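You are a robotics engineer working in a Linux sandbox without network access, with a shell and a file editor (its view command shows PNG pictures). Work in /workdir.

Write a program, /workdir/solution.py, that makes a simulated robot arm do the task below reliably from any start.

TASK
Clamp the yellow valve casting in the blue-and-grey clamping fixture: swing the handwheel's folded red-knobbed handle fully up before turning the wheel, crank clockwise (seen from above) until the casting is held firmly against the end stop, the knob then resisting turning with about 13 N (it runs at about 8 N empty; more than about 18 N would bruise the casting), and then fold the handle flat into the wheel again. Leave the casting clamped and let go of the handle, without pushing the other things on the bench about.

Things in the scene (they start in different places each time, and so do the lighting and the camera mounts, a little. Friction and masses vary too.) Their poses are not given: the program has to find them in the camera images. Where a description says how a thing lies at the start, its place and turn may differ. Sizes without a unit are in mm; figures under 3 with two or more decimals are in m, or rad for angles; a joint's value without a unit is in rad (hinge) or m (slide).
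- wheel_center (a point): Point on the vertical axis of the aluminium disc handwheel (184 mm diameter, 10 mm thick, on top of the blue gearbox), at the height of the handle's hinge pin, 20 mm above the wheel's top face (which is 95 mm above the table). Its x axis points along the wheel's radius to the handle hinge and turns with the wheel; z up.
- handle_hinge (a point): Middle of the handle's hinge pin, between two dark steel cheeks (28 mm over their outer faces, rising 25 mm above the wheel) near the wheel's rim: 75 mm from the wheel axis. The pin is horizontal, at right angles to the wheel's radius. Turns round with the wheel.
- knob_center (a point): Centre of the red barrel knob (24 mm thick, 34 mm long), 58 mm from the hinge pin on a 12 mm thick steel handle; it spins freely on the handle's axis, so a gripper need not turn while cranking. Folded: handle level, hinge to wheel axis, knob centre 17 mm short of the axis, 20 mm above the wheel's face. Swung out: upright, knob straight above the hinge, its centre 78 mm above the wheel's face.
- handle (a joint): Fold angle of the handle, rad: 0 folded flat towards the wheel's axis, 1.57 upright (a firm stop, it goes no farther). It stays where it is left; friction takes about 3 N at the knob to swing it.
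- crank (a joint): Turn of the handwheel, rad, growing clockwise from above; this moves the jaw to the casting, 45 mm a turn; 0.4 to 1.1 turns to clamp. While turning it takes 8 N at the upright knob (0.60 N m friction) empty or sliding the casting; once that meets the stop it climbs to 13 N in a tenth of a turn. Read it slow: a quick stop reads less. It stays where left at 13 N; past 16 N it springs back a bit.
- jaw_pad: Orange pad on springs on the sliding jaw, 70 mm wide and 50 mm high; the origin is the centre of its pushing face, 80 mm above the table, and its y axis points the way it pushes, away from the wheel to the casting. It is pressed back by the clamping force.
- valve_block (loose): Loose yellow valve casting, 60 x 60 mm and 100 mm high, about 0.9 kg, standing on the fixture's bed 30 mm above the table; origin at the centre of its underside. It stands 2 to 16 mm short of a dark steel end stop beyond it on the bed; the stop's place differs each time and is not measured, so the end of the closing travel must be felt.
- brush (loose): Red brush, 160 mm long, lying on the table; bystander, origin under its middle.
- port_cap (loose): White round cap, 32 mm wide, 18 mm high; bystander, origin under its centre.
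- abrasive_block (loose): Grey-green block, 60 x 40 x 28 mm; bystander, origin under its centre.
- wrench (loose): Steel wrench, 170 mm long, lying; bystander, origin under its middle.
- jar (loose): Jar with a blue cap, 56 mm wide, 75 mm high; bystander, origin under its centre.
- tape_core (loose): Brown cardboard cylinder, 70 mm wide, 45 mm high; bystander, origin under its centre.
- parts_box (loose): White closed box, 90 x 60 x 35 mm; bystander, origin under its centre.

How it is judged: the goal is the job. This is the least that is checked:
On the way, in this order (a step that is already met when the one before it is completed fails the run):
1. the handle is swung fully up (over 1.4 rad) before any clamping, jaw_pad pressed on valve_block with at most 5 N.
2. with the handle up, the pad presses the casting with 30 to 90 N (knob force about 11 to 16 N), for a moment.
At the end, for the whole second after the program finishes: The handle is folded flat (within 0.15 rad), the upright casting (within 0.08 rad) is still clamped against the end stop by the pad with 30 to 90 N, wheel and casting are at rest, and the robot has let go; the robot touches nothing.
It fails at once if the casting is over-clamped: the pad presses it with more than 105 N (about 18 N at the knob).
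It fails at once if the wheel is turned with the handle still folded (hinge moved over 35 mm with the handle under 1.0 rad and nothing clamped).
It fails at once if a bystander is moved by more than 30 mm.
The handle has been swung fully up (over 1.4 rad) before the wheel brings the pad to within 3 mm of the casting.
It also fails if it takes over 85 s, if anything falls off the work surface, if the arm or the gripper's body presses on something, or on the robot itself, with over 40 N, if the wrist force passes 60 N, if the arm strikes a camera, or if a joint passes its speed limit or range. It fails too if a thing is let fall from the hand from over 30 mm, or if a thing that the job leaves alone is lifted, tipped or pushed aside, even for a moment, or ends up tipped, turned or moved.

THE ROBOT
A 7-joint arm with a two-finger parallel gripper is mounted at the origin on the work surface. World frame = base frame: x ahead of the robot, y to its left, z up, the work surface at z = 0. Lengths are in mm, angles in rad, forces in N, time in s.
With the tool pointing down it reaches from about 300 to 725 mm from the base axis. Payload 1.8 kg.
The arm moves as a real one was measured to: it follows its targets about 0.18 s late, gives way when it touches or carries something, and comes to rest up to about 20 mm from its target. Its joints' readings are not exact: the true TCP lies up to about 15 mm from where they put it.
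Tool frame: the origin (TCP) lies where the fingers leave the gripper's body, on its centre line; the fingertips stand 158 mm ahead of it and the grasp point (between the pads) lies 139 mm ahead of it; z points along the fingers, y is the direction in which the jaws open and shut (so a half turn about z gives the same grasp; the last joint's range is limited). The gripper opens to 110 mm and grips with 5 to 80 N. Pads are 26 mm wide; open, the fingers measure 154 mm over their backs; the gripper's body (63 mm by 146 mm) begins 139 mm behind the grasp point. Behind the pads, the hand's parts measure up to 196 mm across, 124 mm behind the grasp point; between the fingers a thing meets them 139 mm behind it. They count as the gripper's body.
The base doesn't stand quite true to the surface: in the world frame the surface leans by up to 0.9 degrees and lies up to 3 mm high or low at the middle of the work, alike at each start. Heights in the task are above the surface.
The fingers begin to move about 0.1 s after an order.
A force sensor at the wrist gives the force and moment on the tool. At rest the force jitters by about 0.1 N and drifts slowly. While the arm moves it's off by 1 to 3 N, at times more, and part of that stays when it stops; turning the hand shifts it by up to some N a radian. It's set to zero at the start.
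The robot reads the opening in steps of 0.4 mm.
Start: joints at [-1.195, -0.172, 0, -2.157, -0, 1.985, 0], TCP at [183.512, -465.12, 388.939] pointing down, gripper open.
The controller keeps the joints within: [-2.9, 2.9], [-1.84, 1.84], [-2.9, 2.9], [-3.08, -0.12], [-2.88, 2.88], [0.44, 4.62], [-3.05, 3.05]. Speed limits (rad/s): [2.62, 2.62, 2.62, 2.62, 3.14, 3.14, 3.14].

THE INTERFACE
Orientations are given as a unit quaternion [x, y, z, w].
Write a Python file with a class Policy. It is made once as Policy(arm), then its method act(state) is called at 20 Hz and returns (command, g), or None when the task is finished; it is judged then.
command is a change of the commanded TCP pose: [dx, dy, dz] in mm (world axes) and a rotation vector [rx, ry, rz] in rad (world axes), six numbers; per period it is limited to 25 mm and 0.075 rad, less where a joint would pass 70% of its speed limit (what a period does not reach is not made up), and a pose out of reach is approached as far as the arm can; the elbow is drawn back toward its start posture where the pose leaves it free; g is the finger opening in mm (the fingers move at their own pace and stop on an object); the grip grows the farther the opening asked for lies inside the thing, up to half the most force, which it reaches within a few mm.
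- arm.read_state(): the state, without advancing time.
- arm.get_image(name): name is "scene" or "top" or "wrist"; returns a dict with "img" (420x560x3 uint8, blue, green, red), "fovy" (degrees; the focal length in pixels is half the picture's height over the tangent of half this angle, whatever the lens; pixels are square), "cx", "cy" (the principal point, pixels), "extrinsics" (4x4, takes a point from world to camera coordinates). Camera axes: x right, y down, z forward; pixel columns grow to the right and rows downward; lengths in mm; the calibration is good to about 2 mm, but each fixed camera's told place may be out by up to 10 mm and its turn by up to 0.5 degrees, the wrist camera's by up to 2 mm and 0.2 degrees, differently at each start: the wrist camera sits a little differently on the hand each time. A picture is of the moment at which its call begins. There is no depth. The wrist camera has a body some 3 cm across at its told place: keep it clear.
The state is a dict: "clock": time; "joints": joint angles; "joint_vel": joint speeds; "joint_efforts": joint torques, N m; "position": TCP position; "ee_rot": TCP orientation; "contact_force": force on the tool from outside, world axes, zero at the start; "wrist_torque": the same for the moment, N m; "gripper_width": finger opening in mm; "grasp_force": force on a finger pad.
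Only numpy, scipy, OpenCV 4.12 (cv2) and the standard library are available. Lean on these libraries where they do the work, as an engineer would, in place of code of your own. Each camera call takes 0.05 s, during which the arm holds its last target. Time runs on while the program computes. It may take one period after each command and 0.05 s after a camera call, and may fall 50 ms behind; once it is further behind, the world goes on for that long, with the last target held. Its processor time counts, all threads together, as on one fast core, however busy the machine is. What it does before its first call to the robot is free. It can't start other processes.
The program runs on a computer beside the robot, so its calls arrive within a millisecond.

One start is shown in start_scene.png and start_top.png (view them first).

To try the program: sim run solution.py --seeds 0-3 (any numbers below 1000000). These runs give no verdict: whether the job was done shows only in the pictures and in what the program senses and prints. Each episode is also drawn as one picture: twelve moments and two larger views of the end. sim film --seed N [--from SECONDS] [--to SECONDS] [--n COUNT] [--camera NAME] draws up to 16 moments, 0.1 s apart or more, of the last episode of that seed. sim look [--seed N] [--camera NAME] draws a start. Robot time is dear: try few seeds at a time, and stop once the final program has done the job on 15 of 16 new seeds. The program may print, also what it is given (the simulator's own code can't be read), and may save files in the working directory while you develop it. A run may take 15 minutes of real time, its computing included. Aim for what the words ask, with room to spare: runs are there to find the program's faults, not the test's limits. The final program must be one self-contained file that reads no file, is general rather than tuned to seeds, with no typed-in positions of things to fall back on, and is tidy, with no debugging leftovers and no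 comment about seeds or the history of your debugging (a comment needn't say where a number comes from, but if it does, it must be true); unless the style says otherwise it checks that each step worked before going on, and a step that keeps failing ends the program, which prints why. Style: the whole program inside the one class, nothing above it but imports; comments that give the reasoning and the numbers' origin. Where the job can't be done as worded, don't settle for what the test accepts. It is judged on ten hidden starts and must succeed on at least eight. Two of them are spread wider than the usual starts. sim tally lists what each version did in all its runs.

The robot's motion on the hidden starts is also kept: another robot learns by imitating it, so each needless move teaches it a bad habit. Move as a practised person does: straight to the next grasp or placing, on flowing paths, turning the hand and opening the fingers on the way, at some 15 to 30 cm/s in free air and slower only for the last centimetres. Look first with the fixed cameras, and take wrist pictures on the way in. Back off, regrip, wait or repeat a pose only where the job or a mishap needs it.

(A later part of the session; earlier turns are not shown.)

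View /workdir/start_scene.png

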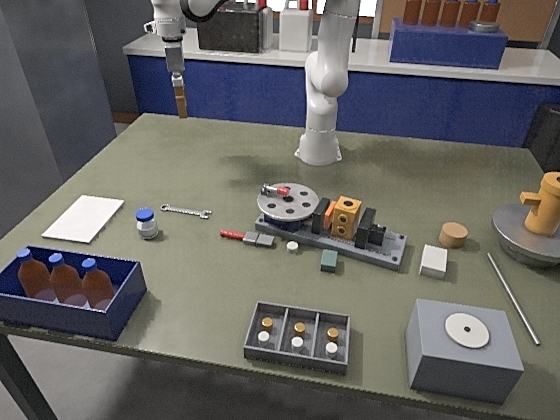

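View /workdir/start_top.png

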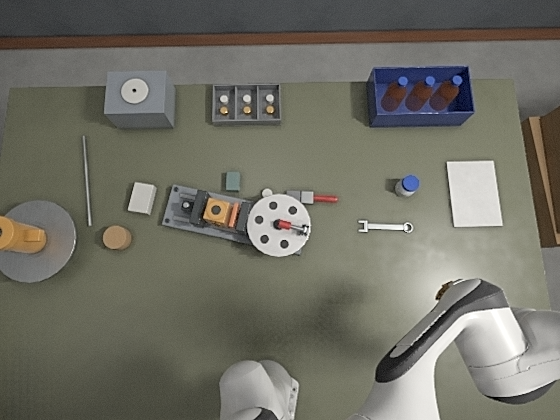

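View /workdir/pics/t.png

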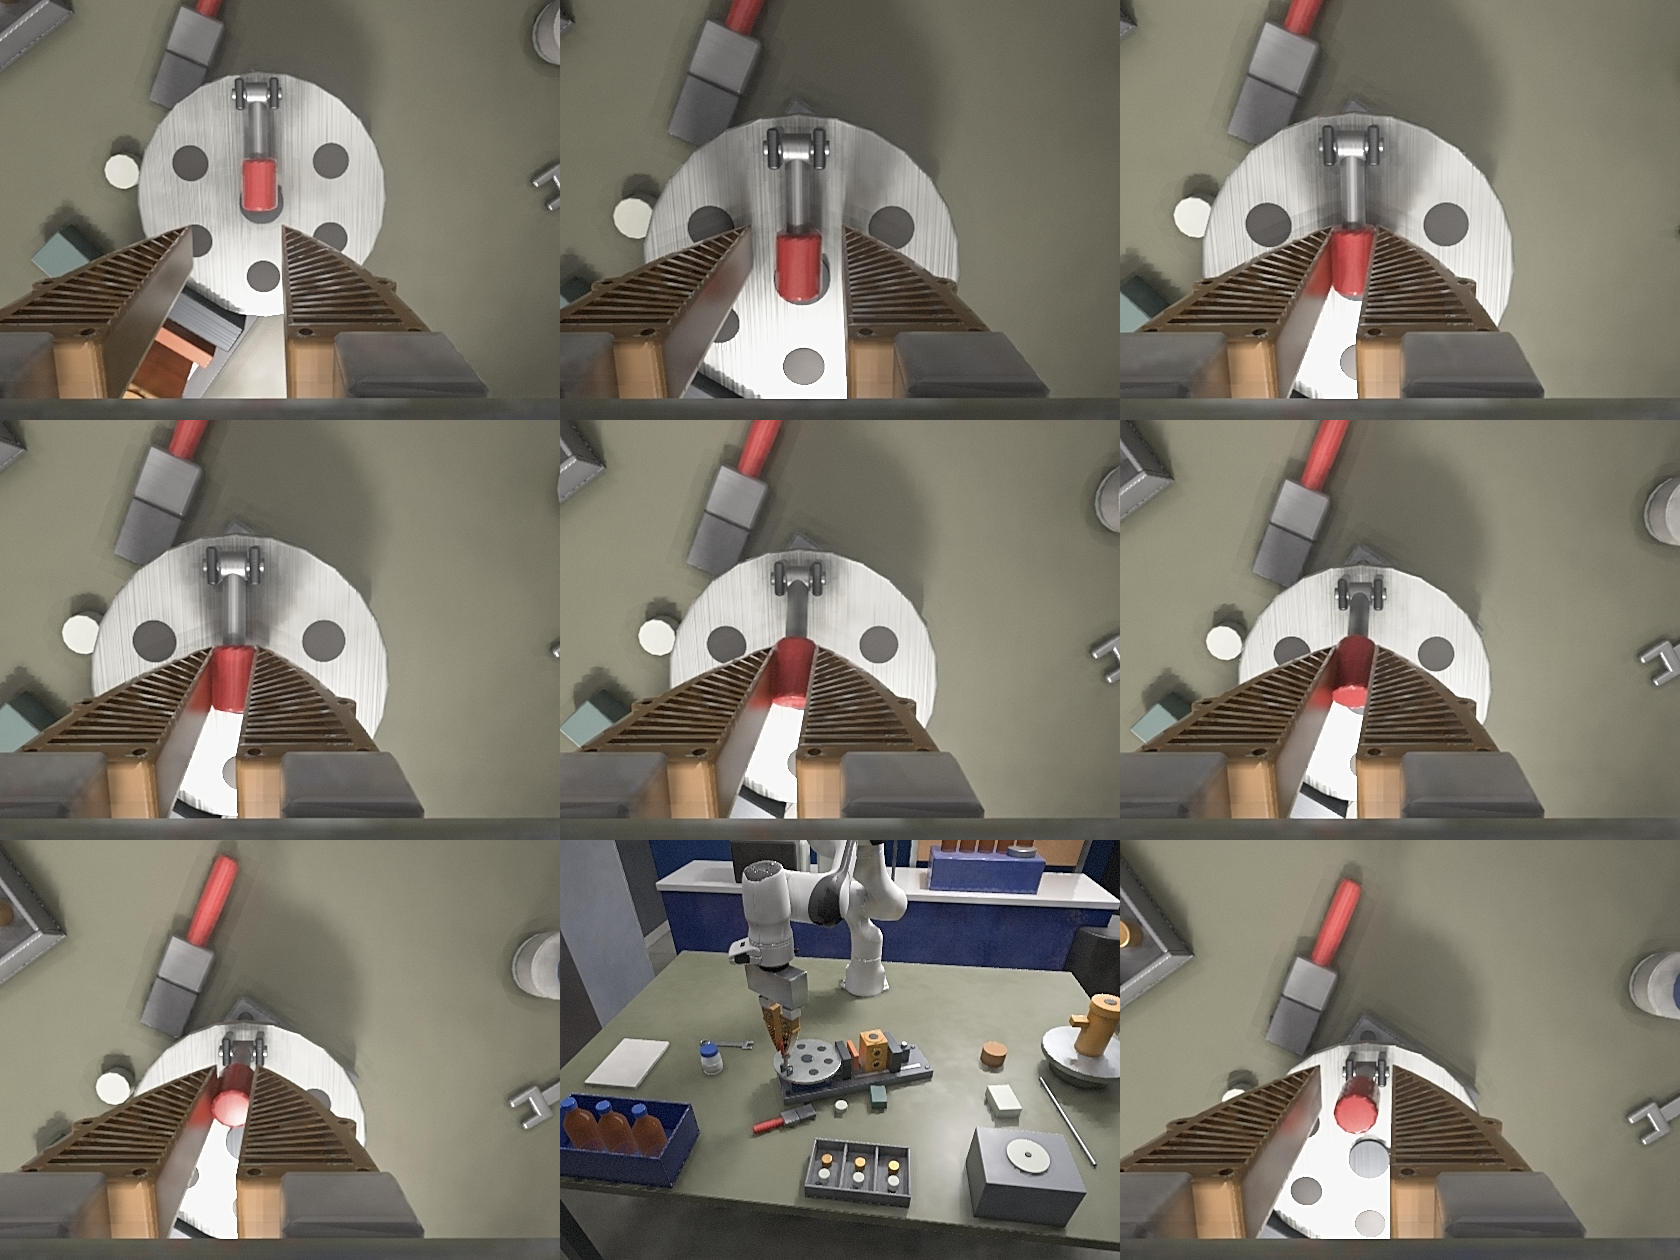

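```bash
cd /workdir; cp data/e.pkl data/e2.pkl; cat > fit.py <<'E'
import pickle,numpy as np
from scipy.spatial.transform import Rotation as R
from scipy.optimize import least_squares
np.set_printoptions(precision=3,suppress=True,linewidth=200)
def series(T,C,X):
    # T: time at which state X was read and command C issued
    n=np.round(np.array(T)/.05).astype(int);Cc=np.zeros((n[-1]+1,3));Xx=np.full((n[-1]+1,3),np.nan)
    for i in range(len(n)):
        Xx[n[i]]=X[i];nx=n[i+1] if i+1<len(n) else n[i]+1
        Cc[n[i]:nx-1]=C[max(i-1,0)];Cc[nx-1]=C[i]
    return Cc,Xx
L,_=pickle.load(open('data/e1.pkl','rb'));L=[l for l in L if l[0]['clock']<13]
pin=lambda p,q:p+R.from_quat(q).apply([0,0,147])
S=[series([l[0]['clock'] for l in L],[pin(l[1],l[2]) for l in L],[pin(l[0]['position'],l[0]['ee_rot']) for l in L])]
L,_=pickle.load(open('data/e2.pkl','rb'));L=[l for l in L if l['clock']<3.35]
S.append(series([l['clock'] for l in L],[pin(l['cmd'],l['rcmd']) for l in L],[l['pos'] for l in L]))
def sim(C,x,d):
    y=C[0].copy();v=np.zeros(3);Y=[y]
    for i in range(len(C)-1):
        v=v+x[0]*(C[max(i-d,0)]-y)-x[1]*v-x[2]*np.tanh(v/.3)*x[0];y=y+v;Y.append(y)
    return np.array(Y)
for fr in(0,1):
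  for d in(0,1,2):
    def res(x):
        o=[]
        for k,(C,X) in enumerate(S):
            e=X-sim(C,[x[0],x[1],x[2]*fr],d);e[:,2]-=x[3+k];o.append(e[~np.isnan(e[:,0])])
        return np.vstack(o).ravel()
    r=least_squares(res,[.15,.6,1,-7,0]);print(fr,d,r.x,r.fun.reshape(-1,3).std(0),abs(r.fun).max())
E
python3 fit.py
```

```text
0 0 [ 0.07   0.33  -0.456 -6.7   -0.239] [4.053 3.793 1.622] 10.8127393248879
0 1 [ 0.101  0.379 -0.328 -6.712 -0.284] [4.049 3.679 1.597] 10.191721175980689
0 2 [  0.157   0.438 306.206  -6.723  -0.303] [4.058 3.622 1.628] 10.130776812958999
1 0 [ 0.071  0.309  2.589 -7.234 -1.857] [3.89  3.401 1.6  ] 12.002776490423173
1 1 [ 0.101  0.349  2.455 -7.195 -1.802] [3.874 3.331 1.583] 11.043179178702133
1 2 [ 0.156  0.39   2.333 -7.163 -1.726] [3.86  3.328 1.63 ] 10.76303392425234
```

```bash
cd /workdir; cat > fit2.py <<'E'
import pickle,numpy as np
from scipy.spatial.transform import Rotation as R
np.set_printoptions(precision=1,suppress=True,linewidth=200,floatmode='fixed',sign=' ')
DH=[(0,333,0),(0,0,-1),(0,316,1),(82.5,0,1),(-82.5,384,-1),(0,0,1),(88,0,1)]
def fk(q):
    T=np.eye(4);O=[]
    for (a,d,al),t in zip(DH,q):
        A=np.eye(4);A[:3,:3]=R.from_euler('XZ',[al*np.pi/2,t]).as_matrix();A[:3,3]=[a,0,0]+A[:3,2]*d;T=T@A;O.append(T)
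    return T,O
L,_=pickle.load(open('data/e1.pkl','rb'))
s=L[0][0];H=np.eye(4);H[:3,:3]=R.from_quat(s['ee_rot']).as_matrix();H[:3,3]=s['position'];TT=np.linalg.inv(fk(s['joints'])[0])@H;print(TT)
def ik(q,p,r):
    q=q.copy()
    for _ in range(6):
        T,O=fk(q);T=T@TT;J=np.array([np.r_[np.cross(o[:3,2],T[:3,3]-o[:3,3]),o[:3,2]] for o in O]).T;J[:,2]=0
        q+=np.linalg.pinv(J)@np.r_[p-T[:3,3],(R.from_quat(r)*R.from_matrix(T[:3,:3]).inv()).as_rotvec()]
    return q
Q=np.array([ik(l[0]['joints'],l[1],l[2]) for l in L]);Y=Q[0].copy();v=0
for i,l in enumerate(L):
    if i%4==0:print('%.2f'%l[0]['clock'],1000*(l[0]['joints']-Y),'v',l[0]['joint_vel']*100,l[0]['joints'][2].round(3))
    v=v+.1*(Q[max(i-1,0)]-Y)-.36*v;Y=Y+v
E
python3 fit2.py
```

```text
[[  1.0  -0.0   0.0  -0.0]
 [ -0.0   1.0  -0.0  -0.0]
 [ -0.0   0.0   1.0 190.5]
 [  0.0   0.0   0.0   1.0]]
0.00 [-1.5 11.2  0.0  1.4 -0.0  0.3 -0.6] v [-0.2 -0.0  0.3  0.1  0.1  0.1  0.2] 0.0
0.25 [-3.4 12.1  0.5  2.6 -0.0  0.1 -1.4] v [-0.0  0.1  1.4  0.1  0.3 -0.1 -0.1] 0.0
0.45 [-18.1  24.3  12.4  15.0  -0.2  -2.2 -11.3] v [10.9 -0.4 11.5 -3.9  0.1  0.0  0.0] 0.013
0.65 [-39.3  42.7  37.6  29.7   0.5  -7.8 -21.5] v [ 23.5  -9.6  22.5 -14.0   4.8  -0.1  15.9] 0.048
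0.85 [-57.2  48.0  61.2  36.6   6.5 -15.1 -21.3] v [ 32.8 -14.3  29.0 -15.4   8.6   0.0  23.6] 0.101
1.05 [-67.6  42.2  74.0  36.3  10.2 -20.9 -20.3] v [39.1 -6.3 32.6 -7.8  8.9  3.8 28.3] 0.163
1.25 [-71.6  28.1  77.9  26.3   9.2 -18.1 -18.6] v [ 41.6   0.9  32.8   0.1   5.2   7.8  30.9] 0.229
1.45 [-68.5  -3.6  74.5  -7.5   5.2  -5.4 -16.0] v [ 41.4  15.8  29.7  11.4   0.0   8.2  31.9] 0.292
1.70 [-48.5 -14.0  63.3 -21.9  12.2   0.8 -11.7] v [28.4 31.4 14.8 30.3 -1.0  0.5 16.5] 0.349
1.95 [-23.1  -6.6  38.5 -16.7   8.5   4.6 -10.0] v [ 29.2  38.6   9.8  36.7 -12.5   0.2  22.4] 0.382
2.15 [-15.5 -20.1  11.6 -37.0  12.7  15.2 -20.5] v [ 30.2  35.6   0.1  36.4 -14.6  -0.2  15.1] 0.392
2.40 [  1.0 -11.7  -2.8 -34.0  15.1  27.6 -21.2] v [13.7 20.1 -0.1 20.2 -6.5 -0.0  5.1] 0.392
2.60 [  8.0 -11.9 -15.6 -37.0  21.9  34.0 -26.8] v [ 13.1   5.3 -12.3   6.2   0.1  -0.1   0.2] 0.379
2.80 [ 21.7  -8.3 -30.7 -32.3  20.5  34.6 -25.0] v [ 11.4  -0.2 -13.0   1.1  -0.1   0.0   0.1] 0.352
3.00 [ 25.6  -2.8 -31.4 -26.0  15.1  33.6 -20.7] v [ 11.6  -0.0 -11.7   0.3  -0.0   0.2  -0.1] 0.327
3.20 [ 23.7  -0.1 -27.1 -23.5  10.4  33.0 -17.4] v [ 10.8  -0.1 -10.8   0.2   0.2  -0.0   0.0] 0.305
3.40 [ 21.1   0.8 -24.0 -23.0   7.0  32.9 -15.1] v [  9.7  -0.0 -10.1   0.3   0.1  -0.0  -0.1] 0.284
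3.65 [ 19.4   0.6 -22.2 -21.3   4.2  30.5 -13.2] v [ 8.0  0.1 -8.1  0.0  0.1  0.0  0.1] 0.263
3.85 [ 17.3   1.7 -19.6  -7.0   3.6   9.7 -12.7] v [ 8.8  7.9 -9.0 -0.8  0.0 -0.0  0.1] 0.245
4.05 [ 17.7   8.2 -19.9   7.7   5.8 -11.1 -14.2] v [  8.4  12.0  -8.7 -12.3   0.0  22.0  -0.2] 0.227
4.25 [ 17.0  15.0 -19.4  11.7   8.4 -13.1 -15.9] v [ 7.4 10.3 -8.0 -9.1  0.0 16.6 -0.2] 0.211
4.45 [ 15.2  18.1 -17.3  16.1   8.1 -18.9 -15.7] v [ 6.8  1.4 -6.9 -0.1 -0.0  1.2 -0.2] 0.196
4.65 [ 13.3  17.8 -14.9  16.7   5.3 -19.1 -13.8] v [ 6.3 -0.5 -6.3  0.2  0.0  0.2  0.1] 0.183
4.85 [ 12.6  19.4 -13.8  14.8   2.2 -15.6 -11.6] v [ 5.8  0.1 -5.6  0.0 -0.0  0.3 -0.0] 0.171
5.05 [ 12.0  20.4 -13.1  14.0  -0.5 -14.0  -9.8] v [ 5.3  0.2 -5.5  0.1  0.0  0.3  0.3] 0.159
5.30 [ 11.3  20.8 -12.1  14.0  -2.9 -13.8  -8.2] v [ 4.3  0.1 -4.3  0.1  0.0  0.0 -0.2] 0.148
5.50 [  9.7  21.0 -10.4  14.2  -5.0 -13.9  -6.7] v [ 4.4 -0.1 -4.7 -0.1  0.1 -0.0  0.0] 0.139
5.70 [  9.6  21.1 -10.1  14.2  -6.9 -13.8  -5.4] v [ 4.4  0.1 -4.4 -0.0  0.3  0.2  0.1] 0.13
5.90 [  9.3  21.3  -9.7  14.2  -8.6 -13.7  -4.2] v [ 3.9  0.0 -4.0 -0.1 -0.1  0.1 -0.2] 0.121
6.10 [  8.7  21.5  -9.0  14.2 -10.3 -13.6  -3.1] v [ 3.6  0.0 -3.8  0.1 -0.1  0.1 -0.2] 0.113
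6.40 [  9.9  21.1  -8.7  13.4 -11.9 -13.2   0.4] v [ 1.0 -0.0 -4.2 -0.0 -0.1  0.1  0.0] 0.105
6.60 [ 19.3  18.7 -18.2  10.0 -13.3 -11.6  13.1] v [  0.1  -0.2 -13.4   0.0   0.0   0.4  -9.8] 0.087
6.80 [ 31.1  20.5 -30.0  12.2 -14.2 -12.1  16.6] v [ -3.2  -0.0 -10.5  -0.0   1.7   0.0 -14.1] 0.061
7.00 [ 26.4  30.8 -22.7  25.6 -16.3 -15.7  20.3] v [ -6.0  -0.2  -6.9  -0.9   1.9   0.0 -13.4] 0.045
7.20 [ 20.0  42.7 -15.3  38.8 -18.0 -19.6  22.2] v [ -6.0  -7.2  -6.1 -11.2   1.4   2.8 -12.6] 0.031
7.40 [ 17.3  47.4 -12.4  43.4 -18.9 -21.0  23.0] v [ -5.3 -13.7  -5.5 -18.0   1.1   4.1 -11.0] 0.02
7.60 [ 16.2  48.3 -10.9  44.8 -19.5 -22.2  24.0] v [ -4.5 -17.5  -4.4 -22.6   0.8   4.7  -8.8] 0.01
7.80 [ 14.7  49.0  -8.8  45.2 -20.1 -22.8  25.1] v [ -3.3 -19.5  -3.2 -25.1   0.2   5.0  -6.5] 0.002
8.00 [ 12.7  49.9  -5.9  45.2 -20.5 -23.0  26.4] v [ -2.0 -21.1  -1.7 -26.8   0.0   4.9  -3.4] -0.003
8.20 [ 10.1  50.7  -2.4  44.8 -20.4 -23.0  27.4] v [ -0.5 -22.2  -0.1 -27.2   0.1   4.4  -0.5] -0.005
8.40 [  6.5  50.9   0.2  43.9 -19.9 -23.0  26.2] v [  0.0 -22.5   0.1 -26.9   0.3   3.5  -0.2] -0.005
8.60 [ -1.4  50.6   1.6  42.4 -18.0 -22.7  18.4] v [ -0.1 -22.0   2.4 -24.9   1.5   2.4   0.1] -0.004
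8.80 [-12.9  49.9   9.3  40.6 -13.9 -22.1   3.9] v [  2.7 -20.3   5.3 -22.1   2.6   1.7  -0.0] 0.006
9.00 [-18.5  48.5  13.7  38.3  -9.1 -21.4 -14.4] v [  5.5 -17.6   6.1 -18.4   3.0   1.0   5.2] 0.017
9.20 [-21.2  46.6  16.1  35.7  -7.4 -20.5 -19.6] v [  7.7 -13.3   7.4 -13.9   2.6   0.7  12.7] 0.03
9.40 [-22.7  44.0  18.1  32.9  -6.6 -19.5 -20.2] v [ 8.7 -8.5  8.0 -8.5  2.8  0.6 15.1] 0.046
9.60 [-23.3  40.9  18.7  29.9  -6.6 -18.4 -20.3] v [ 9.7 -2.9  8.0 -2.6  2.6  0.4 15.8] 0.062
9.80 [-22.8  36.1  17.8  25.1  -7.3 -16.3 -20.2] v [ 9.8 -0.1  7.0  0.1  1.8  2.0 15.6] 0.077
10.00 [-20.9  21.1  15.7   9.8  -8.4 -11.2 -19.9] v [ 9.7  0.1  6.0 -0.1  0.8  3.1 14.9] 0.091
10.20 [-17.8  -1.0  12.4 -11.9  -9.5  -5.6 -19.5] v [ 8.7  5.5  4.5  7.1 -0.0  0.6 13.5] 0.101
10.40 [-13.8 -12.5   8.1 -21.2  -8.5  -3.9 -19.9] v [  7.6  16.2   2.5  17.7   0.2   0.1  10.9] 0.108
10.60 [ -9.4 -14.1   3.1 -23.7  -5.1  -0.8 -21.4] v [ 6.2 21.6  0.2 22.4 -0.1  0.1  7.6] 0.111
10.80 [ -6.2 -13.4  -0.3 -25.6   0.3   4.2 -23.6] v [ 3.9 22.8  0.2 24.4 -0.2 -0.1  4.4] 0.111
11.00 [ -4.8 -13.2  -0.6 -28.0   6.6  11.1 -25.5] v [ 1.2 22.8 -0.2 25.4  0.1 -0.1  1.5] 0.111
11.20 [ -2.3 -13.3  -1.2 -31.0  12.9  19.8 -26.1] v [ 0.4 22.1 -2.2 25.2  0.0 -0.0 -0.0] 0.11
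11.40 [  6.0 -12.9  -9.0 -33.9  15.6  29.8 -21.3] v [ 0.5 21.2 -5.8 24.2 -2.6 -0.0 -0.1] 0.101
11.60 [ 12.6 -11.9 -15.3 -36.4  15.0  39.4 -10.6] v [ 0.0 19.3 -7.1 23.1 -2.5 -2.7  0.2] 0.088
11.80 [ 17.7 -10.9 -18.7 -36.4  13.5  41.0   4.2] v [-0.1 16.4 -8.6 21.1 -1.3 -4.9 -4.1] 0.072
12.00 [ 23.0  -9.9 -22.0 -35.3  13.6  40.6   8.7] v [  0.0  13.1 -10.6  17.3  -0.1  -4.5 -10.5] 0.053
12.20 [ 25.4  -8.4 -22.5 -33.9  12.2  40.2  10.9] v [ -4.4   9.7  -7.2  12.9   0.1  -3.3 -12.4] 0.034
12.40 [ 18.0  -6.0 -16.2 -31.4   9.3  39.7  11.4] v [-5.8  5.2 -4.8  6.6 -0.2 -1.6 -9.2] 0.021
12.60 [  8.6  -3.6  -5.4 -29.2   6.5  39.1  15.4] v [ 0.0  0.4 -0.0  0.6  0.0 -0.5 -0.2] 0.017
12.80 [  1.9  -2.4   1.1 -27.4   5.1  38.1  15.9] v [-0.1 -0.0 -0.2 -0.1 -0.0 -0.0 -0.0] 0.017
13.00 [  0.0  -1.5   1.3 -26.1   5.0  37.7  14.2] v [ 0.0  0.0 -0.2 -0.1  0.0 -0.3  0.1] 0.017
13.20 [  0.4  -1.3   0.3 -25.9   5.2  37.6  13.5] v [-0.1  0.1 -0.0  0.2 -0.1  0.1  0.1] 0.017
13.45 [  0.9  -1.4  -0.1 -26.0   5.3  37.7  14.1] v [ 0.1 -0.1  0.1 -0.1  0.2  0.0 -8.1] 0.017
13.65 [  1.0  -1.5  -0.1 -26.1   5.3  37.7   2.3] v [ -0.1   0.2   0.2  -0.1  -0.1  -0.0 -60.7] 0.017
13.85 [  0.9  -1.5   0.0 -26.1   5.3  37.7  -9.4] v [  -0.3   -0.1    0.3   -0.1   -0.0   -0.0 -109.3] 0.017
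14.05 [ -6.7  -1.5   8.4 -26.1   5.3  37.6  -5.4] v [  -7.0    0.0    7.6    0.1    0.1   -0.3 -138.6] 0.026
14.25 [-16.5  -1.5  18.0 -26.1   6.5  37.2   5.2] v [  -7.8    0.0    7.8   -0.1    0.1   -0.2 -147.4] 0.041
14.45 [-17.5  -1.6  18.4 -26.1   9.1  36.6  15.5] v [  -6.3    0.1    6.4    0.3   -0.2   -0.3 -134.4] 0.056
14.65 [-12.3  -1.7  13.2 -26.1  10.8  36.1  25.1] v [ -3.1   0.2   3.8  -0.2  -0.7  -0.3 -99.6] 0.066
14.85 [ -3.9  -1.8   5.0 -26.1  11.6  35.6  34.4] v [  0.0   0.0   0.3  -0.0  -0.5  -0.2 -44.4] 0.07
15.05 [  1.5  -1.9  -0.5 -26.1  11.5  35.5  39.7] v [ 0.1 -0.0  0.0 -0.2 -0.5 -0.1 -6.4] 0.07
15.25 [  2.0  -1.9  -1.0 -26.1  11.5  35.4  25.6] v [ 0.1 -0.1  0.0  0.0  0.1  0.1 -1.0] 0.07
```

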